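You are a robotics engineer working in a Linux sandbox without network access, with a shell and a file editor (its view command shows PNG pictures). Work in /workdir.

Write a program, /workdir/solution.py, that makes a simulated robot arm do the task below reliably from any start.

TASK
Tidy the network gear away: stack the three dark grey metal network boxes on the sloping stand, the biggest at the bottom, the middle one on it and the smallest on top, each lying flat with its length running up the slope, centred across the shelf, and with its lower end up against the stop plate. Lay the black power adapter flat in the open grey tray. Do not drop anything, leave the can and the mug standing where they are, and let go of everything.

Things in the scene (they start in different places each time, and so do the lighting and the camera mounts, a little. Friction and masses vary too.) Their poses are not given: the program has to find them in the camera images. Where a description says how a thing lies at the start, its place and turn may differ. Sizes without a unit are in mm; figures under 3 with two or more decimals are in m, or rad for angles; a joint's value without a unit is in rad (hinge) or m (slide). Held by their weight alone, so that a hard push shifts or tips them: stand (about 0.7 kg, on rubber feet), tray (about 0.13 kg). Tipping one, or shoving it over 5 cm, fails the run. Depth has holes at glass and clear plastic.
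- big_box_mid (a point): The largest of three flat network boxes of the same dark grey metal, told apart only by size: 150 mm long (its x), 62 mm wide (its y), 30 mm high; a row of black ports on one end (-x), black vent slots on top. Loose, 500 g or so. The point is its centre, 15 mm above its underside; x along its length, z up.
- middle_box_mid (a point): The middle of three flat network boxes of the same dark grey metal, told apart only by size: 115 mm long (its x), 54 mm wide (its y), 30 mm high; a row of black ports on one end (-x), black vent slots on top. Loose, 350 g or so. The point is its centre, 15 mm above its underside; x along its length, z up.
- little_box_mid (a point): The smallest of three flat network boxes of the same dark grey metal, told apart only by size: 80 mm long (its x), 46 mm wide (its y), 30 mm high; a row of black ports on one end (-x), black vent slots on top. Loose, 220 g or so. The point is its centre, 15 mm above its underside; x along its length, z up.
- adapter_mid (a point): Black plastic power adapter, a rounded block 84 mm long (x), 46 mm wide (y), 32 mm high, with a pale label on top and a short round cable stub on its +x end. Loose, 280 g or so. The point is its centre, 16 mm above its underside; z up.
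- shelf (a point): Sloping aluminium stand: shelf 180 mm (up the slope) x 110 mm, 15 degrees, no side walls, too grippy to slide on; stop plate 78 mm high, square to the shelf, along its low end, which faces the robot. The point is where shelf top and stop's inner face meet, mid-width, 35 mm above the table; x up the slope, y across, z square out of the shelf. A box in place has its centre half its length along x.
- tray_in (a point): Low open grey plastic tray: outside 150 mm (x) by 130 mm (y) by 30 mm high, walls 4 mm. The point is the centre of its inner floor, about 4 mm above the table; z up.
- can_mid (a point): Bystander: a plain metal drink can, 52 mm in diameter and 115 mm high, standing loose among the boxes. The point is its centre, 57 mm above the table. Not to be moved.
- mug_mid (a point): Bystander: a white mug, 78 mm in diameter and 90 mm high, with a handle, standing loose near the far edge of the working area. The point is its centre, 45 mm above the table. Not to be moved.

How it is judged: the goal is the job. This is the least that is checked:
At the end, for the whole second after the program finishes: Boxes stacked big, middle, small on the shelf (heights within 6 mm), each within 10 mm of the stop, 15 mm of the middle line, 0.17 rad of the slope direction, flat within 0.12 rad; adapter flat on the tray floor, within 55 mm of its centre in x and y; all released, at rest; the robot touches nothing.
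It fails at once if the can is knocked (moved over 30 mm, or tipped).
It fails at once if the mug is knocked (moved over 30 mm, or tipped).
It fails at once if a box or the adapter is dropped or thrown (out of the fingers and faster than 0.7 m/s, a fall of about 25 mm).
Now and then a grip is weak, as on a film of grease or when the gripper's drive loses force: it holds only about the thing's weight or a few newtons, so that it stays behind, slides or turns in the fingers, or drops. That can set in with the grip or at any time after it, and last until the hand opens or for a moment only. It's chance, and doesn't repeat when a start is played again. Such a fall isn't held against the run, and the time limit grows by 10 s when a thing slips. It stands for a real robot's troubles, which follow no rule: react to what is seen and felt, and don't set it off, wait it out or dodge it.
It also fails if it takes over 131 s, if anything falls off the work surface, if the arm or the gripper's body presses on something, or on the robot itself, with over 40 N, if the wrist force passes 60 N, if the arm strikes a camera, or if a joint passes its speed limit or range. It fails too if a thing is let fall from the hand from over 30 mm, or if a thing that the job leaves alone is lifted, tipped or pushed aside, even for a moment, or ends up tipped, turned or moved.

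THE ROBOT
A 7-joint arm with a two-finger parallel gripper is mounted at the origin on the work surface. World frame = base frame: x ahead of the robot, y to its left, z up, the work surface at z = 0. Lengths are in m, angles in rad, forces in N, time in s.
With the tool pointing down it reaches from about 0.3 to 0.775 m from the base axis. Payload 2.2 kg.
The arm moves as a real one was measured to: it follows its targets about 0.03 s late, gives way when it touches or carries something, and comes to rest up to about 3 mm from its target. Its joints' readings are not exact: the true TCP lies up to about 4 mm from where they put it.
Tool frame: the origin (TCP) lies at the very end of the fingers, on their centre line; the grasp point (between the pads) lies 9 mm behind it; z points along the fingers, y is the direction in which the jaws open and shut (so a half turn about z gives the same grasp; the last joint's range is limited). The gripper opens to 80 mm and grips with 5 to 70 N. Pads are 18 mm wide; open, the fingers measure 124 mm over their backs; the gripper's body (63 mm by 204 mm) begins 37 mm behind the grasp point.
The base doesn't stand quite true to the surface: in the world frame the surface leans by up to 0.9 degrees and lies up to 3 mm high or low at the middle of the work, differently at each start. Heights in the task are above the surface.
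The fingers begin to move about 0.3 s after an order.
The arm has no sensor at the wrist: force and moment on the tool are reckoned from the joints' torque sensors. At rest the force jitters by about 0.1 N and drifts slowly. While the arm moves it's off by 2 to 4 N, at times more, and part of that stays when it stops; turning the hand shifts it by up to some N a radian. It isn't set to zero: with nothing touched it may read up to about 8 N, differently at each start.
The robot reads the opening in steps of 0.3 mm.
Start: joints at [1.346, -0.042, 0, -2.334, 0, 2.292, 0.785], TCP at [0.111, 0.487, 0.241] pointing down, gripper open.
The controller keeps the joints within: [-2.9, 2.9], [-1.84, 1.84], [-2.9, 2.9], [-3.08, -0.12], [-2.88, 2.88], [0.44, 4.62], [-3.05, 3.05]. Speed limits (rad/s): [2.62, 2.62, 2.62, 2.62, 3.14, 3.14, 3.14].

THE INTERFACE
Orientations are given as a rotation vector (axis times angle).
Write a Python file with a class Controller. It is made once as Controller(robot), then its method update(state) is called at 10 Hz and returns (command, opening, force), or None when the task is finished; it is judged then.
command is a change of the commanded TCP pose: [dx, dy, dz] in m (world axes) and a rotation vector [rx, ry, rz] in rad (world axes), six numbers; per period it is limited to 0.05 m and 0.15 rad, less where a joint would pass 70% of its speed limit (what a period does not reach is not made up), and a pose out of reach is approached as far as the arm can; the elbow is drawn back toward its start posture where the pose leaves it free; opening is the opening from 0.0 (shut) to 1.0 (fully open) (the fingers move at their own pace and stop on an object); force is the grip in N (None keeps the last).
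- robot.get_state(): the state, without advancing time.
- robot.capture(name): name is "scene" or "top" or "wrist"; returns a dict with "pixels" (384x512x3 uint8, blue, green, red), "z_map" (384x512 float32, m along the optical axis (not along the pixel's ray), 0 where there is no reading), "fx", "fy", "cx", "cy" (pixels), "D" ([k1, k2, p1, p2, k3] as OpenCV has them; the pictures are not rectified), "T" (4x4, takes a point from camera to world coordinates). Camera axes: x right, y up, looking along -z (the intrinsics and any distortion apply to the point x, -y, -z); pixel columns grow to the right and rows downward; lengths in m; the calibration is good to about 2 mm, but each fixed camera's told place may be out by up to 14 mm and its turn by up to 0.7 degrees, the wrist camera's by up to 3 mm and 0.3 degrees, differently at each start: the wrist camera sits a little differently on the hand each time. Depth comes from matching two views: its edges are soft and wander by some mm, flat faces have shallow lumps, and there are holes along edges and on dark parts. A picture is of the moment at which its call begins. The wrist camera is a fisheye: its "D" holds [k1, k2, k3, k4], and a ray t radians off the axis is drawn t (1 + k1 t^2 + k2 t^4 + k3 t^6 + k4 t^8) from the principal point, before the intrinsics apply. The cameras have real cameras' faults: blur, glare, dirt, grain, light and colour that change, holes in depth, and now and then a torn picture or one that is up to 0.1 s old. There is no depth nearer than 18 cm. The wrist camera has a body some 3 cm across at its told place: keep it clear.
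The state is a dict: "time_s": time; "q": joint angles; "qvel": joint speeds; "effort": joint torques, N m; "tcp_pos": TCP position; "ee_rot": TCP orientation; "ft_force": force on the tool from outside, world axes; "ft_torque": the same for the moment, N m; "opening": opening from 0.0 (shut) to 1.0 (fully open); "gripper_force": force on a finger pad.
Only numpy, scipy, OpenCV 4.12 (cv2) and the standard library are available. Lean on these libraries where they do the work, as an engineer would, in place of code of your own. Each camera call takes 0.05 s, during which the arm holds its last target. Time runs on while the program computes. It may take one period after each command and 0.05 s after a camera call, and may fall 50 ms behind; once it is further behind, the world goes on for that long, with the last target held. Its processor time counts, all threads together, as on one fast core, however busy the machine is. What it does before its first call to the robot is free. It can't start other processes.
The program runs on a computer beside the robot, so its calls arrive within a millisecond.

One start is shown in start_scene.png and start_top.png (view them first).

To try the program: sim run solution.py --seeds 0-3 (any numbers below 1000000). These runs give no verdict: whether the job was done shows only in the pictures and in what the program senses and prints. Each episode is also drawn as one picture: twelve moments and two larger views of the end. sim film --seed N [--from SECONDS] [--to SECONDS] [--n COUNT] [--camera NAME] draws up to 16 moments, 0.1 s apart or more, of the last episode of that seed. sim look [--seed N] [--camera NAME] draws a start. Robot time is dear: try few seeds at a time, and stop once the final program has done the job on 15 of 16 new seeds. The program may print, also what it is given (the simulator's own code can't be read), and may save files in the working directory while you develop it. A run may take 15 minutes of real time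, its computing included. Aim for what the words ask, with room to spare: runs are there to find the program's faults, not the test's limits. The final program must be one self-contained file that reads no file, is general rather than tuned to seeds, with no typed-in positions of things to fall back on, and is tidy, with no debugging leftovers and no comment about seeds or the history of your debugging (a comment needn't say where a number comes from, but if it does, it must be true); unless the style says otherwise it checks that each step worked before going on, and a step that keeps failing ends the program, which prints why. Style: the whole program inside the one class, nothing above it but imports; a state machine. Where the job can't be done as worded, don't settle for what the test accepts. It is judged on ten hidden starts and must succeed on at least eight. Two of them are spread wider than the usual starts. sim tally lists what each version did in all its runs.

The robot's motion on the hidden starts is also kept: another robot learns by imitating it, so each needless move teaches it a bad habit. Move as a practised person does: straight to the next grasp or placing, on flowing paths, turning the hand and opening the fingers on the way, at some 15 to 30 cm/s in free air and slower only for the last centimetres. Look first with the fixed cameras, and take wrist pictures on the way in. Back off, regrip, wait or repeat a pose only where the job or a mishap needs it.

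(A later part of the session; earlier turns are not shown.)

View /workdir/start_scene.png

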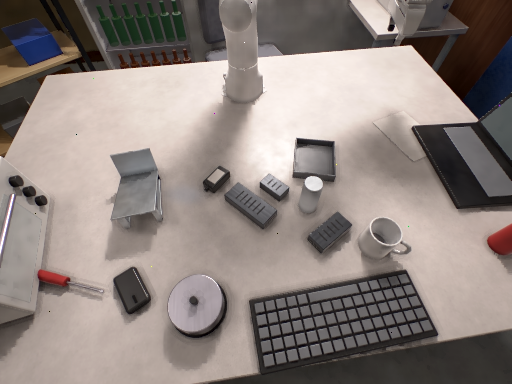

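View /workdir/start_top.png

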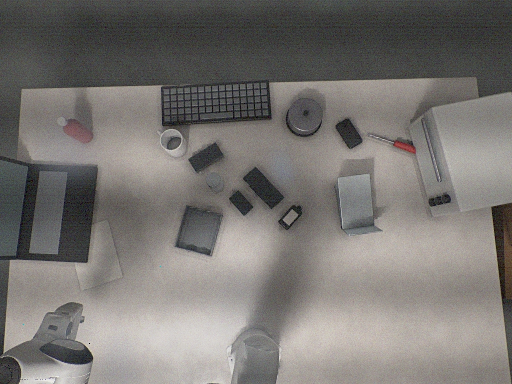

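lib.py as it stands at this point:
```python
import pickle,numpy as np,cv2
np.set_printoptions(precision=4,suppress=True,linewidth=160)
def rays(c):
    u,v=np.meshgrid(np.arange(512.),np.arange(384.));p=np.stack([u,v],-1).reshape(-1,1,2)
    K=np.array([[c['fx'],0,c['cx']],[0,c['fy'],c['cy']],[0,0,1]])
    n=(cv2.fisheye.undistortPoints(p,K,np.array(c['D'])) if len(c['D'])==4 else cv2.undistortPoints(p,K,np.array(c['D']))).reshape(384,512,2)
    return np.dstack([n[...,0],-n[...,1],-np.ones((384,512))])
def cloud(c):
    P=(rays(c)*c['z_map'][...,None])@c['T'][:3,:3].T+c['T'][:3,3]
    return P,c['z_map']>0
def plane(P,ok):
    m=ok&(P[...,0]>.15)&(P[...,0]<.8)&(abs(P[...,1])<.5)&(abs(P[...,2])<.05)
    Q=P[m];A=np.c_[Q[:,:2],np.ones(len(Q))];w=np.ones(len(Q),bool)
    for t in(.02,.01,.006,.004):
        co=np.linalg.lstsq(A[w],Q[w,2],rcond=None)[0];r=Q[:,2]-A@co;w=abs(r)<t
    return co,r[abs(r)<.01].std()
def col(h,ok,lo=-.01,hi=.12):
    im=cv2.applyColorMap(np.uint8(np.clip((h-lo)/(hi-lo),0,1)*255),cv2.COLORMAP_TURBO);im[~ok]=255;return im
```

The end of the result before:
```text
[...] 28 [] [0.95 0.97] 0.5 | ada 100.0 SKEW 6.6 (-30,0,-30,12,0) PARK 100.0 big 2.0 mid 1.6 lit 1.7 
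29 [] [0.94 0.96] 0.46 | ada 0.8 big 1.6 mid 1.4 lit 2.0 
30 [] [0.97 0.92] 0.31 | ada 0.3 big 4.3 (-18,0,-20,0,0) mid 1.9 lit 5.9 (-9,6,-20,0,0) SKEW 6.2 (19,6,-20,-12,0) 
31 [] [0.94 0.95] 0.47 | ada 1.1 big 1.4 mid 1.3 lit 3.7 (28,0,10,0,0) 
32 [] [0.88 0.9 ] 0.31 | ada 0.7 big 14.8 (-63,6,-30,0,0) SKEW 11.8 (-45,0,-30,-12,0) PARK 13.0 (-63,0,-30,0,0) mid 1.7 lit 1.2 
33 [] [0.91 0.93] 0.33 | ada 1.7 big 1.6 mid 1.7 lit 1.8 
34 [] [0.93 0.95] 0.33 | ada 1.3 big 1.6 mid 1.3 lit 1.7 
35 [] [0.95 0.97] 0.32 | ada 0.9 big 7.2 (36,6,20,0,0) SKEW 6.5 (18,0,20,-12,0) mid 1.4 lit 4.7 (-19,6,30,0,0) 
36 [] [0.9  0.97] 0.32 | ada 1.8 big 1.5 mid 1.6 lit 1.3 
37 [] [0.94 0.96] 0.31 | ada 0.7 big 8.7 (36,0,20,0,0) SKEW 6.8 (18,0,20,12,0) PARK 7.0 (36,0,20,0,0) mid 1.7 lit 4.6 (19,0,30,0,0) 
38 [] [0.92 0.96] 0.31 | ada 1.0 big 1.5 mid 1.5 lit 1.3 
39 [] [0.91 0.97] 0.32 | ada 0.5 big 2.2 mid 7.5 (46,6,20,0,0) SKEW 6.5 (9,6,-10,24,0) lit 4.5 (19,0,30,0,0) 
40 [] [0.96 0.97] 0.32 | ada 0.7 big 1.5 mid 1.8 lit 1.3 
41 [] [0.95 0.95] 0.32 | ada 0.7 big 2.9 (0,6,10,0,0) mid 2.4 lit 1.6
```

```bash
cd /workdir; cat > src/b_states.py <<'E'
    def __init__(self, robot):
        self.robot = robot
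        self.things = {name: SimpleNamespace(name=name, size=np.array(size), pose=None, tries=0,
                                             weight=self.WEIGHTS[name], placed=False)
                       for name, size in self.SIZES.items()}
        self.rays, self.corrections = {}, {}
        self.state, self.ticks = "survey", 0
        self.target, self.path, self.step = None, [], np.zeros(6)
        self.gap = self.STROKE
        self.registered = False

    def update(self, state):
        self.sensed = state
        self.tool = self._moved(np.eye(4), np.r_[state["tcp_pos"], state["ee_rot"]])
        self.opening = state["opening"] * self.STROKE
        self.force = np.asarray(state["ft_force"])
        if self.target is None:
            self.target, self.rest_joints = self.tool, np.array(state["q"])
        self.ticks += 1
        while following := getattr(self, "_" + self.state)():
            self.state, self.ticks = following, 0
            if following == "done":
                return None
        goal = self.path.pop(0) if self.path else self.target
        self.step, self.target = self._difference(goal, self.target), goal
        return self.step, self.gap / self.STROKE, self.GRIP_FORCE

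    def _survey(self):
        missing = self._map_scene()
        self.camera = np.linalg.inv(self.tool) @ self.robot.capture("wrist")["T"]
        self.camera_place = self.camera[:3, 3]
        return "choose"

    def _choose(self):
        left = [t for t in self.things.values() if not t.placed]
        if not left:
            return "leave"
        self.thing = thing = left[0]
        self._map_obstacles(thing)
        plan = self._plan_grasp(thing, self._places(thing))
        if plan.cost > 5:
            plan = min(plan, self._plan_grasp(thing, self._places(thing), [(12,0),(-12,0),(24,0),(-24,0),(0,10),(0,-10),(0,18),(0,-18)]), key=lambda p: p.cost)
        self.plan = plan
        print(thing.name, plan.cost, plan.option)
        self.path = self._timed(self._plan_path(thing.pose @ self._holds(thing, plan.option), self._hand_points(plan.gap), drops=(0.13,)))
        ok = [k for k, p in enumerate(self.path) if p[2, 3] > 0.15]
        self.shots = [ok[-1] - 2, ok[-1] + 1]
        return "reach"

    def _reach(self):
        thing = self.thing
        if self.ticks == 4:
            self.gap = self.plan.gap
        if self.ticks == 9 and self.registered:
            self.robot.capture("wrist")
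        if self.ticks in self.shots:
            view = self._look("wrist")
            if not self.registered:
                frame = self._fit_table(view)
                frame = self._moved(self.table, self._difference(frame, self.table) * [0, 0, 1, 1, 1, 0])
                offset = self._register(self._height_map(view, frame), self.first_map)
                if offset is not None:
                    change = frame @ offset @ np.linalg.inv(self.table)
                    print("reg", self._difference(change @ thing.pose, thing.pose) * 1e3)
                    self.table, self.shelf, self.tray = change @ [self.table, self.shelf, self.tray]
                    for t in self.things.values():
                        t.pose = change @ t.pose
                    self.registered = self.ticks == self.shots[-1]
            pose = self._fit_thing([view], thing.pose, thing.size)
            print("fit", None if pose is None else self._difference(pose, thing.pose) * 1e3)
            if pose is not None:
                thing.pose = pose
            self._steer(thing.pose @ self._holds(thing, self.plan.option))
        if len(self.path) <= 2:
            self.gap = 0
        if not self.path:
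            return "grip"

    def _grip(self):
        if self.ticks < 6:
            return
        self.robot.capture("wrist")
        plan = self.plan
        self.goal = plan.place @ plan.hold
        near = self._moved(self.goal, np.r_[self.shelf[:3, :3] @ self.STANDOFF, 0, 0, 0])
        points = np.vstack([self._hand_points(self.opening), self._load_points(self.thing, plan.hold)])
        self.path = self._timed(self._plan_path(near, points, loaded=True), self.TOUCH_SPEED)
        return "carry"

    def _carry(self):
        if self.ticks == 6 or len(self.path) in (14, 10, 3):
            self.robot.capture("wrist")
        if not self.path:
            return "abut" if self.thing.name != "adapter" else "lower"

    def _abut(self):
        if self.ticks == 0:
            self.free = self.force
        if (self.force - self.free) @ self.shelf[:3, 0] > 4 or self.ticks > 7:
            return "lower"
        self.path = [self._moved(self.target, np.r_[-self.shelf[:3, 0] * 0.0015, 0, 0, 0])]

    def _lower(self):
        if self.ticks == 0:
            self.free = self.force
        if (self.force - self.free) @ self.plan.place[:3, 2] > 8 or self.ticks > 10:
            return "release"
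        self.path = [self._moved(self.target, np.r_[-self.plan.place[:3, 2] * 0.0015, 0, 0, 0])]

    def _release(self):
        self.gap = self.thing.size[1] + 0.012
        if self.opening > self.gap - 0.004:
            self.thing.pose, self.thing.placed = self.plan.place, True
            return "choose"

    def _leave(self):
        if self.ticks == 0:
            a = self._tool_vector(self.target)
            self.path = self._timed(interp1d([0, 1], [a, a + [0, 0, .15, 0, 0, 0]], axis=0))
        if not self.path:
            self.robot.capture("wrist")
            return "done"

E
cat > src/z_log.py <<'E'

import pickle, time, traceback
np.set_printoptions(precision=3,suppress=True,linewidth=170)
Base=Controller
class Spy:
    def __init__(s,r,c): s.r=r;s.c=c;s.pics=[];s.spent=0
    def get_state(s): return s.r.get_state()
    def capture(s,n):
        p=s.r.capture(n);c=s.c;g=lambda k:getattr(c,k,None)
        s.pics.append(dict(cam=n,pic=p,state=c.state,t=c.sensed['time_s'],tool=c.tool,step=c.step,table=g('table'),shelf=g('shelf'),thing=g('thing') and c.thing.name,
            hold=g('plan') and getattr(c.plan,'hold',None),poses={k:t.pose for k,t in c.things.items()}))
        return p
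class Controller(Base):
    def __init__(s,r):
        super().__init__(Spy(r,s));s.log=[]
    def update(s,st):
        t=time.process_time()
        try: out=super().update(st)
        except Exception: print(traceback.format_exc());out=None
        s.log.append(dict(st=st,state=s.state,target=s.target,tool=s.tool,step=s.step,cpu=time.process_time()-t,shelf=getattr(s,'shelf',None),gap=s.gap))
        if out is None or st['time_s']>125:
            h=abs(int(s.robot.pics[0]['pic']['T'][0,3]*1e7))
            pickle.dump(dict(log=s.log,pics=s.robot.pics,map=s.first_map),open(f'/workdir/data/r{h}.pkl','wb'));print('saved',h)
            return None
        return out
E
cat > go.sh <<'E'
cd /workdir; cat src/[a-y]_*.py | sed -e :a -e '/^\n*$/{$d;N;ba' -e '}' > solution.py; cat solution.py src/z_log.py $2 > dev.py
[ -z "$1" ] || sim run dev.py --seeds $1 | awk '/^seed/{s=$2+0} /saved/{system("mv data/r"$2".pkl data/run"s".pkl");next} {print}'
E
cat > tr.py <<'E'
from lib import *
import sys
from scipy.spatial.transform import Rotation as R
L=pickle.load(open(f'data/run{sys.argv[1]}.pkl','rb'))['log'];a,b=map(float,sys.argv[2:4])
f=lambda v,k='%5.1f':' '.join(k%x for x in v)
for p,l in zip(L,L[1:]):
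    s=l['st']
    if a<=s['time_s']<=b:
        S=l['shelf'][:3,:3]
        print('%5.2f %-7s'%(s['time_s'],p['state']),'z%4.0f v%3.0f'%(s['tcp_pos'][2]*1e3,np.linalg.norm(p['step'][:3])*1e3),'e',f((s['tcp_pos']-p['target'][:3,3])@S*1e3),'r%3.0f'%(R.from_matrix(p['target'][:3,:3].T@l['tool'][:3,:3]).as_rotvec()[1]*1e3),'F',f(s['ft_force']@S),'My%5.2f'%(s['ft_torque']@l['tool'][:3,1]),'o%.1f g%.0f c%.2f'%(s['opening']*80,s['gripper_force'],l['cpu']))
E
time bash go.sh 4-6; python3 tr.py 4 2 17
```

```text
seed 4: ran (41.59 s, 0.44 s of it while the program computed)
  peaks (forces smoothed over 0.04 s; joint_speed as a share of its limit): {'wrist_N': 6.95, 'joint_speed': 0.75}
  printed:
    adapter 0.7502522831027858 [-0.  0.  0.  0.  0.  0.]
    reg [ 8.51  -1.703 -1.502  1.323 -1.392 10.114]
    fit [ -4.776   1.327  -1.23   -0.537  -0.016 -42.117]
    reg [ 2.248 -1.346  0.264 -0.288 -1.84   3.624]
    fit [-1.514  0.315 -0.074  0.012  0.001  1.09 ]
    big box 2.090743005760409 [0. 0. 0. 0. 0. 0.]
    fit [ -4.321   4.88   -0.886  -0.16   -0.01  -14.678]
    fit [ 0.443  0.12   0.041 -0.038 -0.002 -3.441]
    middle box 1.536452537395433 [ 0.     0.     0.    -0.175  0.     0.   ]
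    fit [-1.914  4.881 -0.243 -0.04  -0.003 -3.68 ]
    fit [-0.833 -0.131 -0.415  0.03   0.002  2.769]
    little box 2.9526015461872483 [-0.009  0.     3.142  0.175  0.     0.   ]
    fit [-4.391  3.906  0.307 -0.057 -0.004 -5.265]
    fit [ 0.114 -0.132 -0.185 -0.03  -0.002 -2.747]
seed 5: ran (36.82 s, 0.37 s of it while the program computed)
  peaks (forces smoothed over 0.04 s; joint_speed as a share of its limit): {'wrist_N': 12.23, 'joint_speed': 0.5}
  printed:
    adapter 7.881704207080172 [-0.     0.006  3.142 -0.175  0.    -0.314]
    reg [-0.195  4.1    2.871  7.391  3.307  2.035]
    fit [-1.79   2.816 -1.115  0.05  -0.14   8.036]
    reg [-1.488 -1.869  0.229  1.395 -0.215  3.23 ]
    fit [  2.605   1.029   0.063  -0.105   0.328 -17.438]
    big box 1.0303962909233142 [0. 0. 0. 0. 0. 0.]
    fit [  1.89    4.412   2.11   -0.094   0.293 -15.575]
    fit [-0.644  0.365 -0.585 -0.003  0.011 -0.58 ]
    middle box 1.8779583938603723 [0.    0.    3.142 0.    0.    0.   ]
    fit [-0.654  2.037  1.599 -0.042  0.133 -7.059]
    fit [ 0.374 -0.296  0.313 -0.008  0.024 -1.276]
    little box 1.3206181165411595 [0. 0. 0. 0. 0. 0.]
    fit [ 0.799  4.554  0.067  0.104 -0.326 17.364]
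    fit [ 0.587  0.019  0.004  0.055 -0.171  9.111]
seed 6: ran (34.78 s, 0.43 s of it while the program computed)
  peaks (forces smoothed over 0.04 s; joint_speed as a share of its limit): {'wrist_N': 12.98, 'joint_speed': 0.5}
  printed:
    adapter 0.9446982740894113 [-0.  0.  0.  0.  0.  0.]
    reg [ -2.157   2.45    1.9     4.127   9.036 -13.212]
    fit [ -1.165   3.49   -1.177  -0.299   0.067 -17.999]
    reg [ 1.17  -0.826 -0.057  0.161 -0.751  6.241]
    fit [ -0.614  -0.159   0.053  -0.267   0.064 -16.778]
    big box 2.1352613547976613 [0. 0. 0. 0. 0. 0.]
    fit [-0.901  4.057  0.318 -0.066  0.016 -4.153]
    fit [-0.37   0.785  0.205  0.063 -0.015  3.931]
    middle box 6.212554927214447 [-0.036  0.006  0.    -0.349  0.     0.   ]
    fit [ 1.852  4.626  0.884  0.036 -0.008  2.239]
    fit [-0.403  0.07  -0.153  0.09  -0.021  5.63 ]
    little box 2.0810924383322433 [0. 0. 0. 0. 0. 0.]
    fit [ 0.434  5.822  1.389  0.047 -0.011  2.952]
    fit [ 0.074  0.154 -0.203  0.    -0.     0.011]
seed 4 drawn, picture: /workdir/pics/film_47_4.png
seed 5 drawn, picture: /workdir/pics/film_47_5.png
seed 6 drawn, picture: /workdir/pics/film_47_6.png
3 run
 2.09 reach   z 252 v 27 e  -0.0   8.5   1.2 r -1 F  -3.1   0.3   0.2 My 0.05 o66.0 g0 c0.00
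 2.19 reach   z 249 v 27 e  -0.1   8.7   0.9 r  0 F  -3.8   1.4   1.2 My 0.21 o66.0 g0 c0.00
 2.29 reach   z 246 v 27 e  -0.1   8.7   1.0 r  0 F  -5.4   2.4   0.9 My 0.43 o66.0 g0 c0.00
 2.39 reach   z 243 v 27 e  -0.1   8.6   1.3 r  0 F  -3.2   0.1   0.8 My 0.06 o66.0 g0 c0.00
 2.49 reach   z 239 v 27 e  -0.2   8.6   1.3 r  1 F  -2.9   1.1  -0.3 My 0.28 o66.0 g0 c0.00
 2.59 reach   z 236 v 27 e  -0.2   8.6   1.4 r  0 F  -2.8   1.7   0.9 My 0.31 o66.0 g0 c0.00
 2.69 reach   z 233 v 27 e  -0.2   8.6   1.5 r  0 F  -4.2   1.4   0.2 My 0.42 o66.0 g0 c0.00
 2.79 reach   z 230 v 27 e  -0.5   8.6   1.4 r  0 F  -1.4   0.4  -0.4 My 0.12 o66.0 g0 c0.00
 2.89 reach   z 226 v 27 e  -1.4   8.7   1.6 r  1 F  -2.1   0.7  -0.1 My 0.21 o66.0 g0 c0.00
 2.99 reach   z 224 v 27 e  -1.8   8.8   2.8 r  2 F  -2.5  -1.4  -1.0 My 0.01 o66.0 g0 c0.00
 3.09 reach   z 221 v 27 e  -1.8   8.6   3.0 r  2 F  -3.4  -0.6   0.5 My 0.16 o66.0 g0 c0.00
 3.19 reach   z 217 v 27 e  -1.7   8.8   2.5 r  1 F  -1.5  -0.6  -1.2 My 0.07 o66.0 g0 c0.00
 3.29 reach   z 214 v 27 e  -1.6   9.0   2.5 r  1 F  -1.6   0.6   0.3 My 0.17 o66.0 g0 c0.00
 3.39 reach   z 211 v 27 e  -1.6   8.4   2.6 r -2 F   0.5  -0.8  -1.6 My-0.16 o66.0 g0 c0.00
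 3.49 reach   z 207 v 27 e  -2.0   8.2   2.5 r -3 F  -1.0   0.4  -1.9 My 0.14 o66.0 g0 c0.00
 3.59 reach   z 203 v 27 e  -1.9   8.1   3.8 r -2 F  -1.2  -0.3  -1.5 My 0.12 o66.0 g0 c0.07
 3.74 reach   z 195 v 28 e  -1.4  10.5   6.4 r -0 F  -1.1   3.8   1.8 My 0.38 o66.0 g0 c0.00
 3.84 reach   z 180 v 24 e  -2.4   7.0   8.1 r  4 F  -1.2   0.8   1.3 My 0.17 o66.0 g0 c0.00
 3.94 reach   z 161 v 22 e  -2.8   0.0   8.6 r  5 F  -1.4  -2.4   0.3 My-0.03 o66.0 g0 c0.07
 4.09 reach   z 142 v 25 e   4.3   6.3  14.0 r 10 F   0.0   0.4   1.2 My-0.02 o66.0 g0 c0.00
 4.19 reach   z 130 v 28 e   6.7   6.0  28.9 r 16 F  -1.7  -2.1   0.9 My-0.04 o66.0 g0 c0.00
 4.29 reach   z 111 v 25 e  10.0   3.9  34.8 r  9 F  -0.4  -3.4   2.0 My-0.21 o66.0 g0 c0.00
 4.39 reach   z  82 v 19 e   7.6   6.6  25.6 r 19 F  -0.6   0.2  -2.4 My-0.03 o66.0 g0 c0.00
 4.49 reach   z  64 v 14 e   4.8   5.2  22.6 r 20 F  -1.0  -0.9  -2.5 My-0.10 o66.0 g0 c0.00
 4.59 reach   z  58 v 11 e   6.3   3.8  26.2 r 15 F  -0.7  -0.2   0.4 My 0.01 o66.0 g0 c0.00
 4.69 reach   z  50 v  8 e   6.7   3.6  26.9 r 15 F  -0.9  -1.4  -0.4 My-0.06 o66.0 g0 c0.00
 4.79 reach   z  42 v  6 e   6.1   4.5  24.2 r 16 F  -0.3  -2.4   0.3 My-0.29 o66.0 g0 c0.00
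 4.89 reach   z  37 v  3 e   6.3   5.1  22.2 r 15 F  -0.2  -1.1  -0.4 My-0.20 o66.0 g0 c0.00
 4.99 reach   z  35 v  2 e   6.7   4.3  22.6 r 14 F  -0.2  -0.9  -0.2 My-0.13 o66.0 g0 c0.00
 5.09 grip    z  34 v  0 e   6.0   3.4  21.3 r 14 F  -0.6   0.0  -0.7 My-0.05 o66.0 g0 c0.00
 5.19 grip    z  34 v  0 e   7.0   3.5  21.3 r 14 F  -0.1  -0.1  -0.8 My-0.06 o59.7 g0 c0.00
 5.29 grip    z  34 v  0 e   7.6   3.8  21.6 r 14 F  -0.4  -0.5  -0.4 My-0.05 o50.5 g0 c0.00
 5.39 grip    z  34 v  0 e   7.2   3.1  21.9 r 13 F  -0.2  -2.0  11.2 My 0.25 o41.6 g6 c0.00
 5.49 grip    z  36 v  0 e   7.4   2.4  23.0 r 12 F   0.3  -0.5  -0.5 My-0.12 o30.6 g0 c0.00
 5.59 grip    z  35 v  0 e   7.8   3.1  22.6 r 12 F  -0.8  -1.9   2.6 My-0.01 o20.8 g2 c0.02
 5.74 carry   z  36 v  3 e   6.6   2.3  20.0 r 12 F  -0.7  -0.7  -1.7 My-0.05 o5.6 g0 c0.00
 5.84 carry   z  41 v 10 e   6.7   3.5  15.2 r 10 F  -0.8  -0.5  -3.2 My-0.04 o0.6 g0 c0.00
 5.94 carry   z  54 v 12 e   8.0   3.5  16.2 r  7 F  -2.4  -0.7  -1.5 My 0.20 o0.6 g0 c0.00
 6.04 carry   z  67 v 11 e   7.2   0.5  20.5 r  9 F  -0.8  -1.1  -2.7 My 0.05 o0.6 g0 c0.00
 6.14 carry   z  77 v 17 e   5.0  -2.4  18.7 r 11 F  -2.0  -4.1  -3.1 My-0.13 o0.6 g0 c0.00
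 6.24 carry   z  89 v 24 e   5.5  -2.0  16.0 r 10 F  -0.2  -2.2  -0.4 My-0.26 o0.6 g0 c0.01
 6.39 carry   z 104 v 27 e   4.3  -2.7  16.9 r 10 F  -4.0  -5.9  -0.9 My-0.08 o0.6 g0 c0.00
 6.49 carry   z 117 v 27 e   3.7  -5.7  18.1 r  9 F  -1.6  -3.5  -1.7 My-0.08 o0.6 g0 c0.00
 6.59 carry   z 130 v 27 e   6.1  -0.7  21.9 r  9 F  -0.5  -1.6   1.1 My-0.12 o0.6 g0 c0.00
 6.69 carry   z 135 v 27 e   4.4  -0.6  21.8 r 10 F   0.0  -3.4  -1.9 My-0.32 o0.6 g0 c0.00
 6.79 carry   z 138 v 27 e   3.6  -2.6  21.5 r  9 F  -0.9  -3.1  -0.9 My-0.19 o0.6 g0 c0.00
 6.89 carry   z 142 v 27 e   3.9  -2.3  23.2 r  8 F   0.2  -3.7  -1.5 My-0.33 o0.6 g0 c0.00
 6.99 carry   z 144 v 27 e   3.8  -1.9  24.0 r  8 F  -0.3  -3.2  -1.4 My-0.21 o0.6 g0 c0.00
 7.09 carry   z 143 v 27 e   3.6  -2.3  23.5 r  8 F  -0.8  -3.0  -0.2 My-0.15 o0.6 g0 c0.01
 7.24 carry   z 142 v 27 e   2.9  -5.1  23.0 r  9 F  -0.6  -4.5  -0.6 My-0.25 o0.6 g0 c0.00
 7.34 carry   z 142 v 27 e   3.1  -6.7  25.3 r  6 F   0.1  -1.9  -1.0 My-0.14 o0.6 g0 c0.00
 7.44 carry   z 138 v 27 e   3.7  -0.5  25.3 r  8 F  -1.3  -1.0  -0.7 My 0.06 o0.6 g0 c0.00
 7.54 carry   z 132 v 27 e   3.5  -0.4  24.6 r  9 F  -0.9  -1.3  -2.0 My-0.01 o0.6 g0 c0.00
 7.69 carry   z 125 v 27 e   3.5  -5.8  25.6 r 10 F  -2.3  -5.0  -1.7 My 0.06 o0.6 g0 c0.00
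 7.79 carry   z 118 v 27 e   3.9  -5.8  29.9 r 11 F   1.1  -2.7  -1.4 My-0.27 o0.6 g0 c0.00
 7.89 carry   z 103 v 26 e   3.6   1.3  27.5 r 14 F   1.3  -0.0  -2.1 My-0.27 o0.6 g0 c0.00
 7.99 carry   z  88 v 20 e   3.9   3.6  23.1 r 15 F   0.9   1.3  -2.3 My-0.22 o0.6 g0 c0.00
 8.09 carry   z  79 v 13 e   5.7   2.8  22.9 r 15 F   0.1  -0.2  -1.8 My-0.11 o0.6 g0 c0.00
 8.19 carry   z  72 v  9 e   7.4   4.4  24.7 r 16 F   1.9   0.7  -1.5 My-0.32 o0.6 g0 c0.00
 8.29 carry   z  63 v  9 e   6.9   3.9  25.3 r 16 F   1.1   0.4  -0.1 My-0.25 o0.6 g0 c0.01
 8.44 carry   z  54 v  7 e   6.3   3.6  23.2 r 14 F   0.9   1.1  -0.8 My-0.16 o0.6 g0 c0.00
 8.54 carry   z  50 v  5 e   6.7   3.9  24.4 r 15 F   1.5   0.4  -1.1 My-0.28 o0.6 g0 c0.00
 8.64 carry   z  45 v  4 e   6.3   3.7  22.9 r 15 F   0.8  -2.0  -1.0 My-0.28 o0.6 g0 c0.00
 8.74 lower   z  42 v  2 e   6.1   3.7  21.4 r 14 F   0.1  -1.8  -1.9 My-0.19 o0.6 g0 c0.00
 8.84 lower   z  42 v  2 e   6.6   3.8  22.6 r 14 F   0.1  -2.4  -1.1 My-0.19 o0.6 g0 c0.00
 8.94 lower   z  41 v  2 e   6.6   3.8  23.4 r 14 F  -0.2  -2.4  -0.7 My-0.17 o0.6 g0 c0.00
 9.04 lower   z  39 v  2 e   6.4   3.7  23.0 r 14 F  -0.2  -2.3  -0.9 My-0.19 o0.6 g0 c0.00
 9.14 lower   z  37 v  2 e   6.4   3.7  22.5 r 14 F   0.6  -2.1  -0.4 My-0.26 o0.6 g0 c0.00
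 9.24 lower   z  36 v  2 e   6.5   3.8  22.7 r 14 F   0.7  -1.5   0.2 My-0.24 o0.6 g0 c0.00
 9.34 lower   z  35 v  2 e   6.5   3.8  22.9 r 14 F  -0.0  -1.9   0.4 My-0.15 o0.6 g0 c0.00
 9.44 lower   z  33 v  2 e   6.5   3.7  22.9 r 14 F   0.1  -1.6   0.8 My-0.15 o0.6 g0 c0.00
 9.54 lower   z  31 v  2 e   6.4   3.7  22.7 r 14 F  -0.1  -1.6   0.9 My-0.17 o0.6 g0 c0.00
 9.64 lower   z  30 v  2 e   6.5   3.7  22.8 r 14 F   1.0  -2.4   0.7 My-0.38 o0.6 g0 c0.00
 9.74 lower   z  28 v  2 e   6.5   3.7  22.8 r 14 F   0.6  -2.7   0.1 My-0.29 o0.6 g0 c0.00
 9.84 release z  27 v  0 e   6.3   3.7  21.9 r 14 F   1.0  -2.6  -0.3 My-0.38 o0.6 g0 c0.00
 9.94 release z  28 v  0 e   6.6   3.8  22.0 r 14 F   1.0  -2.3   0.0 My-0.36 o0.6 g0 c0.00
10.04 release z  28 v  0 e   6.7   3.9  22.0 r 13 F   0.9  -2.4  -0.3 My-0.34 o0.6 g0 c0.00
10.14 release z  28 v  0 e   6.7   3.9  22.0 r 13 F   1.1  -2.4  -0.4 My-0.33 o6.5 g0 c0.00
10.24 release z  28 v  0 e   6.7   3.9  22.0 r 13 F   0.9  -2.3  -0.3 My-0.34 o16.0 g0 c0.00
10.34 release z  28 v  0 e   6.7   3.9  22.0 r 13 F   0.9  -2.6  -0.3 My-0.33 o25.9 g0 c0.00
10.44 release z  28 v  0 e   6.7   3.9  22.0 r 13 F   0.8  -2.5  -0.1 My-0.30 o36.0 g0 c0.00
10.54 release z  28 v  0 e   6.7   3.9  22.0 r 13 F   0.9  -2.5  -0.0 My-0.31 o45.8 g0 c0.00
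10.64 release z  28 v  0 e   6.7   3.9  22.0 r 13 F   0.9  -2.4  -0.2 My-0.31 o55.3 g0 c0.11
10.74 reach   z  28 v  3 e   6.4   4.0  19.1 r 12 F  -0.2  -2.0  -1.2 My-0.14 o57.6 g0 c0.00
10.84 reach   z  34 v 10 e   6.8   4.4  14.4 r  9 F  -0.9  -2.0  -2.6 My-0.08 o57.9 g0 c0.00
10.94 reach   z  48 v 11 e   8.1   4.7  17.0 r 10 F   0.3   0.8  -2.7 My-0.06 o57.9 g0 c0.00
11.04 reach   z  61 v  9 e   9.3   6.6  21.2 r 12 F   1.3   0.1  -0.8 My-0.25 o57.9 g0 c0.00
11.14 reach   z  67 v 14 e   9.5   8.5  18.3 r 14 F  -0.2   1.0  -0.9 My-0.01 o57.9 g0 c0.00
11.24 reach   z  74 v 17 e   9.8   7.8  16.1 r 16 F  -1.6   1.3  -1.6 My 0.19 o57.9 g0 c0.00
11.34 reach   z  85 v 20 e  11.0   7.7  17.5 r 16 F   0.1   0.0   0.2 My-0.10 o57.9 g0 c0.00
11.44 reach   z  95 v 20 e  10.5   7.1  18.8 r 16 F  -0.8   0.7  -0.8 My 0.11 o64.2 g0 c0.00
11.54 reach   z 103 v 20 e   9.9   7.0  18.3 r 17 F  -1.2   0.4  -2.4 My 0.10 o73.7 g0 c0.01
11.69 reach   z 111 v 20 e   9.9   9.5  17.5 r 17 F  -0.2   0.9  -2.4 My 0.03 o79.6 g0 c0.00
11.79 reach   z 118 v 20 e  10.6   9.5  15.4 r 16 F  -1.1   0.3  -1.9 My 0.07 o79.9 g0 c0.00
11.89 reach   z 129 v 20 e  10.2   6.9  17.7 r 19 F  -1.9  -1.6   0.2 My-0.15 o79.9 g0 c0.00
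11.99 reach   z 139 v 20 e   9.8   7.3  19.0 r 20 F  -2.6   0.2  -1.0 My 0.15 o79.9 g0 c0.00
12.09 reach   z 146 v 20 e   9.6   8.3  18.0 r 19 F  -1.9  -0.7  -2.7 My-0.03 o79.9 g0 c0.00
12.19 reach   z 155 v 20 e   9.6   8.0  17.3 r 19 F  -2.1   1.6  -2.1 My 0.29 o79.9 g0 c0.00
12.29 reach   z 164 v 20 e   9.6   7.5  17.9 r 20 F  -2.0  -0.2  -1.3 My-0.03 o79.9 g0 c0.00
12.39 reach   z 173 v 20 e   9.4   7.6  18.3 r 20 F  -3.1   3.1   1.0 My 0.27 o79.9 g0 c0.00
12.49 reach   z 182 v 20 e   9.2   7.7  18.1 r 20 F  -3.4   1.4  -1.3 My 0.07 o79.9 g0 c0.00
12.59 reach   z 190 v 20 e   9.2   7.6  17.9 r 20 F  -4.3   3.5  -1.2 My 0.22 o79.9 g0 c0.00
12.69 reach   z 198 v 18 e   9.0   6.8  19.8 r 20 F  -4.6   2.0   1.3 My-0.20 o79.9 g0 c0.02
12.84 reach   z 201 v 12 e   8.4   6.7  23.6 r 17 F  -2.8   2.4   0.1 My-0.04 o79.9 g0 c0.00
12.94 reach   z 195 v 11 e   8.0   6.1  26.0 r 14 F  -4.4   2.7   2.3 My-0.28 o79.9 g0 c0.00
13.04 reach   z 182 v 16 e   7.2   2.4  29.5 r 12 F  -4.4   1.3   1.8 My-0.37 o79.9 g0 c0.02
13.19 reach   z 160 v 23 e   8.1   3.7  31.2 r 11 F  -2.4   3.2   4.8 My-0.17 o79.9 g0 c0.00
13.29 reach   z 135 v 28 e   8.3   4.6  34.4 r 10 F  -1.7   2.6   2.6 My-0.08 o79.9 g0 c0.00
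13.39 reach   z 103 v 26 e   5.8   4.2  28.7 r  6 F  -2.6   2.2   0.4 My-0.15 o79.9 g0 c0.00
13.49 reach   z  78 v 20 e   4.8   4.4  23.7 r  6 F  -4.4   1.9  -0.8 My-0.28 o79.9 g0 c0.00
13.59 reach   z  64 v 15 e   5.8   4.7  24.2 r  9 F  -3.6   2.6   0.7 My-0.17 o79.9 g0 c0.00
13.69 reach   z  54 v 11 e   6.2   4.2  25.4 r 11 F  -3.1   3.5   0.9 My-0.06 o79.9 g0 c0.00
13.79 reach   z  45 v  8 e   5.8   3.9  24.5 r 11 F  -3.6   2.5   0.1 My-0.12 o79.9 g0 c0.00
13.89 reach   z  38 v  6 e   5.7   4.2  23.2 r 11 F  -3.5   2.5   0.1 My-0.15 o79.9 g0 c0.00
13.99 reach   z  34 v  3 e   5.8   4.3  22.5 r 11 F  -2.8   1.9  -0.3 My-0.11 o79.9 g0 c0.00
14.09 reach   z  32 v  2 e   6.1   4.2  23.0 r 12 F  -2.7   1.5   1.3 My-0.23 o79.9 g0 c0.00
14.19 grip    z  31 v  0 e   5.9   4.2  22.2 r 13 F  -2.8   1.8   0.6 My-0.20 o79.9 g0 c0.00
14.29 grip    z  31 v  0 e   6.1   4.3  22.1 r 14 F  -3.1   1.8   0.4 My-0.18 o74.0 g0 c0.00
14.39 grip    z  31 v  0 e   6.5   3.8  22.2 r 14 F  -2.9   1.9  -0.1 My-0.14 o64.5 g0 c0.00
14.49 grip    z  31 v  0 e   6.4   3.8  22.2 r 14 F  -3.8   2.5   4.4 My-0.37 o59.4 g60 c0.00
14.59 grip    z  31 v  0 e   6.5   3.8  22.1 r 14 F  -3.6   2.2   4.4 My-0.38 o59.4 g60 c0.00
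14.69 grip    z  31 v  0 e   6.5   3.8  22.1 r 14 F  -3.5   2.3   4.4 My-0.38 o59.4 g60 c0.04
14.84 carry   z  32 v  3 e   5.8   3.8  19.1 r 14 F  -3.9   2.3  -3.6 My-0.12 o59.4 g60 c0.00
14.94 carry   z  37 v 10 e   6.0   4.5  14.5 r 16 F  -3.9   0.6  -3.0 My-0.18 o44.0 g0 c0.00
15.04 carry   z  51 v 12 e   7.6   3.9  16.3 r 19 F  -4.3  -0.3  -1.4 My-0.40 o24.1 g0 c0.00
15.14 carry   z  65 v 11 e   8.7   6.1  19.6 r 18 F  -3.3   0.3  -1.1 My-0.24 o5.3 g0 c0.00
15.24 carry   z  76 v 18 e   8.4   9.3  15.9 r 15 F  -4.2   2.9  -3.3 My-0.02 o0.6 g0 c0.00
15.34 carry   z  91 v 25 e   8.7   9.5  12.7 r 14 F  -3.7   3.4  -1.2 My-0.14 o0.6 g0 c0.01
15.49 carry   z 112 v 27 e   8.3   9.3  15.1 r 14 F  -4.4   3.6  -2.3 My-0.18 o0.6 g0 c0.00
15.59 carry   z 129 v 27 e   8.8  11.6  13.5 r 14 F  -3.6   4.1  -0.7 My-0.19 o0.6 g0 c0.00
15.69 carry   z 149 v 27 e   6.0   9.3  18.9 r 15 F  -5.5   3.2   1.4 My-0.51 o0.6 g0 c0.00
15.79 carry   z 163 v 27 e   3.6   9.2  22.6 r 12 F  -5.0   3.0   2.5 My-0.60 o0.6 g0 c0.00
15.89 carry   z 170 v 27 e   3.0  11.2  23.5 r 11 F  -4.3   3.5   0.6 My-0.47 o0.6 g0 c0.00
15.99 carry   z 174 v 27 e   2.5  11.3  24.1 r 10 F  -5.1   4.4  -1.4 My-0.50 o0.6 g0 c0.00
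16.09 carry   z 174 v 27 e   1.7  10.4  24.3 r  9 F  -4.9   2.7  -1.1 My-0.66 o0.6 g0 c0.01
16.24 carry   z 172 v 27 e   0.4  12.9  22.5 r  5 F  -9.1   5.8  -1.5 My-1.24 o0.6 g0 c0.00
16.34 carry   z 175 v 27 e   0.0  12.6  25.9 r 11 F  -5.8   3.5   1.0 My-0.95 o0.6 g0 c0.00
16.44 carry   z 175 v 27 e  -1.9   7.5  25.4 r 10 F  -4.3   3.8   1.3 My-0.82 o0.6 g0 c0.00
16.54 carry   z 173 v 27 e  -2.8   6.5  23.6 r  9 F  -4.3   4.2  -1.6 My-0.80 o0.6 g0 c0.01
16.69 carry   z 172 v 26 e  -2.1   9.8  23.9 r  8 F  -6.4   5.1   0.7 My-1.20 o0.6 g0 c0.00
16.79 carry   z 172 v 20 e   1.3   8.4  28.6 r 13 F  -4.5   2.2   0.5 My-0.96 o0.6 g0 c0.00
16.89 carry   z 161 v 14 e   5.7   5.6  25.7 r  9 F  -5.6   3.1  -0.3 My-1.26 o0.6 g0 c0.00
16.99 carry   z 145 v 14 e   7.1   4.2  23.6 r  7 F  -5.4   3.8   0.0 My-1.23 o0.6 g0 c0.00

real	0m50.414s
user	0m0.051s
sys	0m0.030s
```

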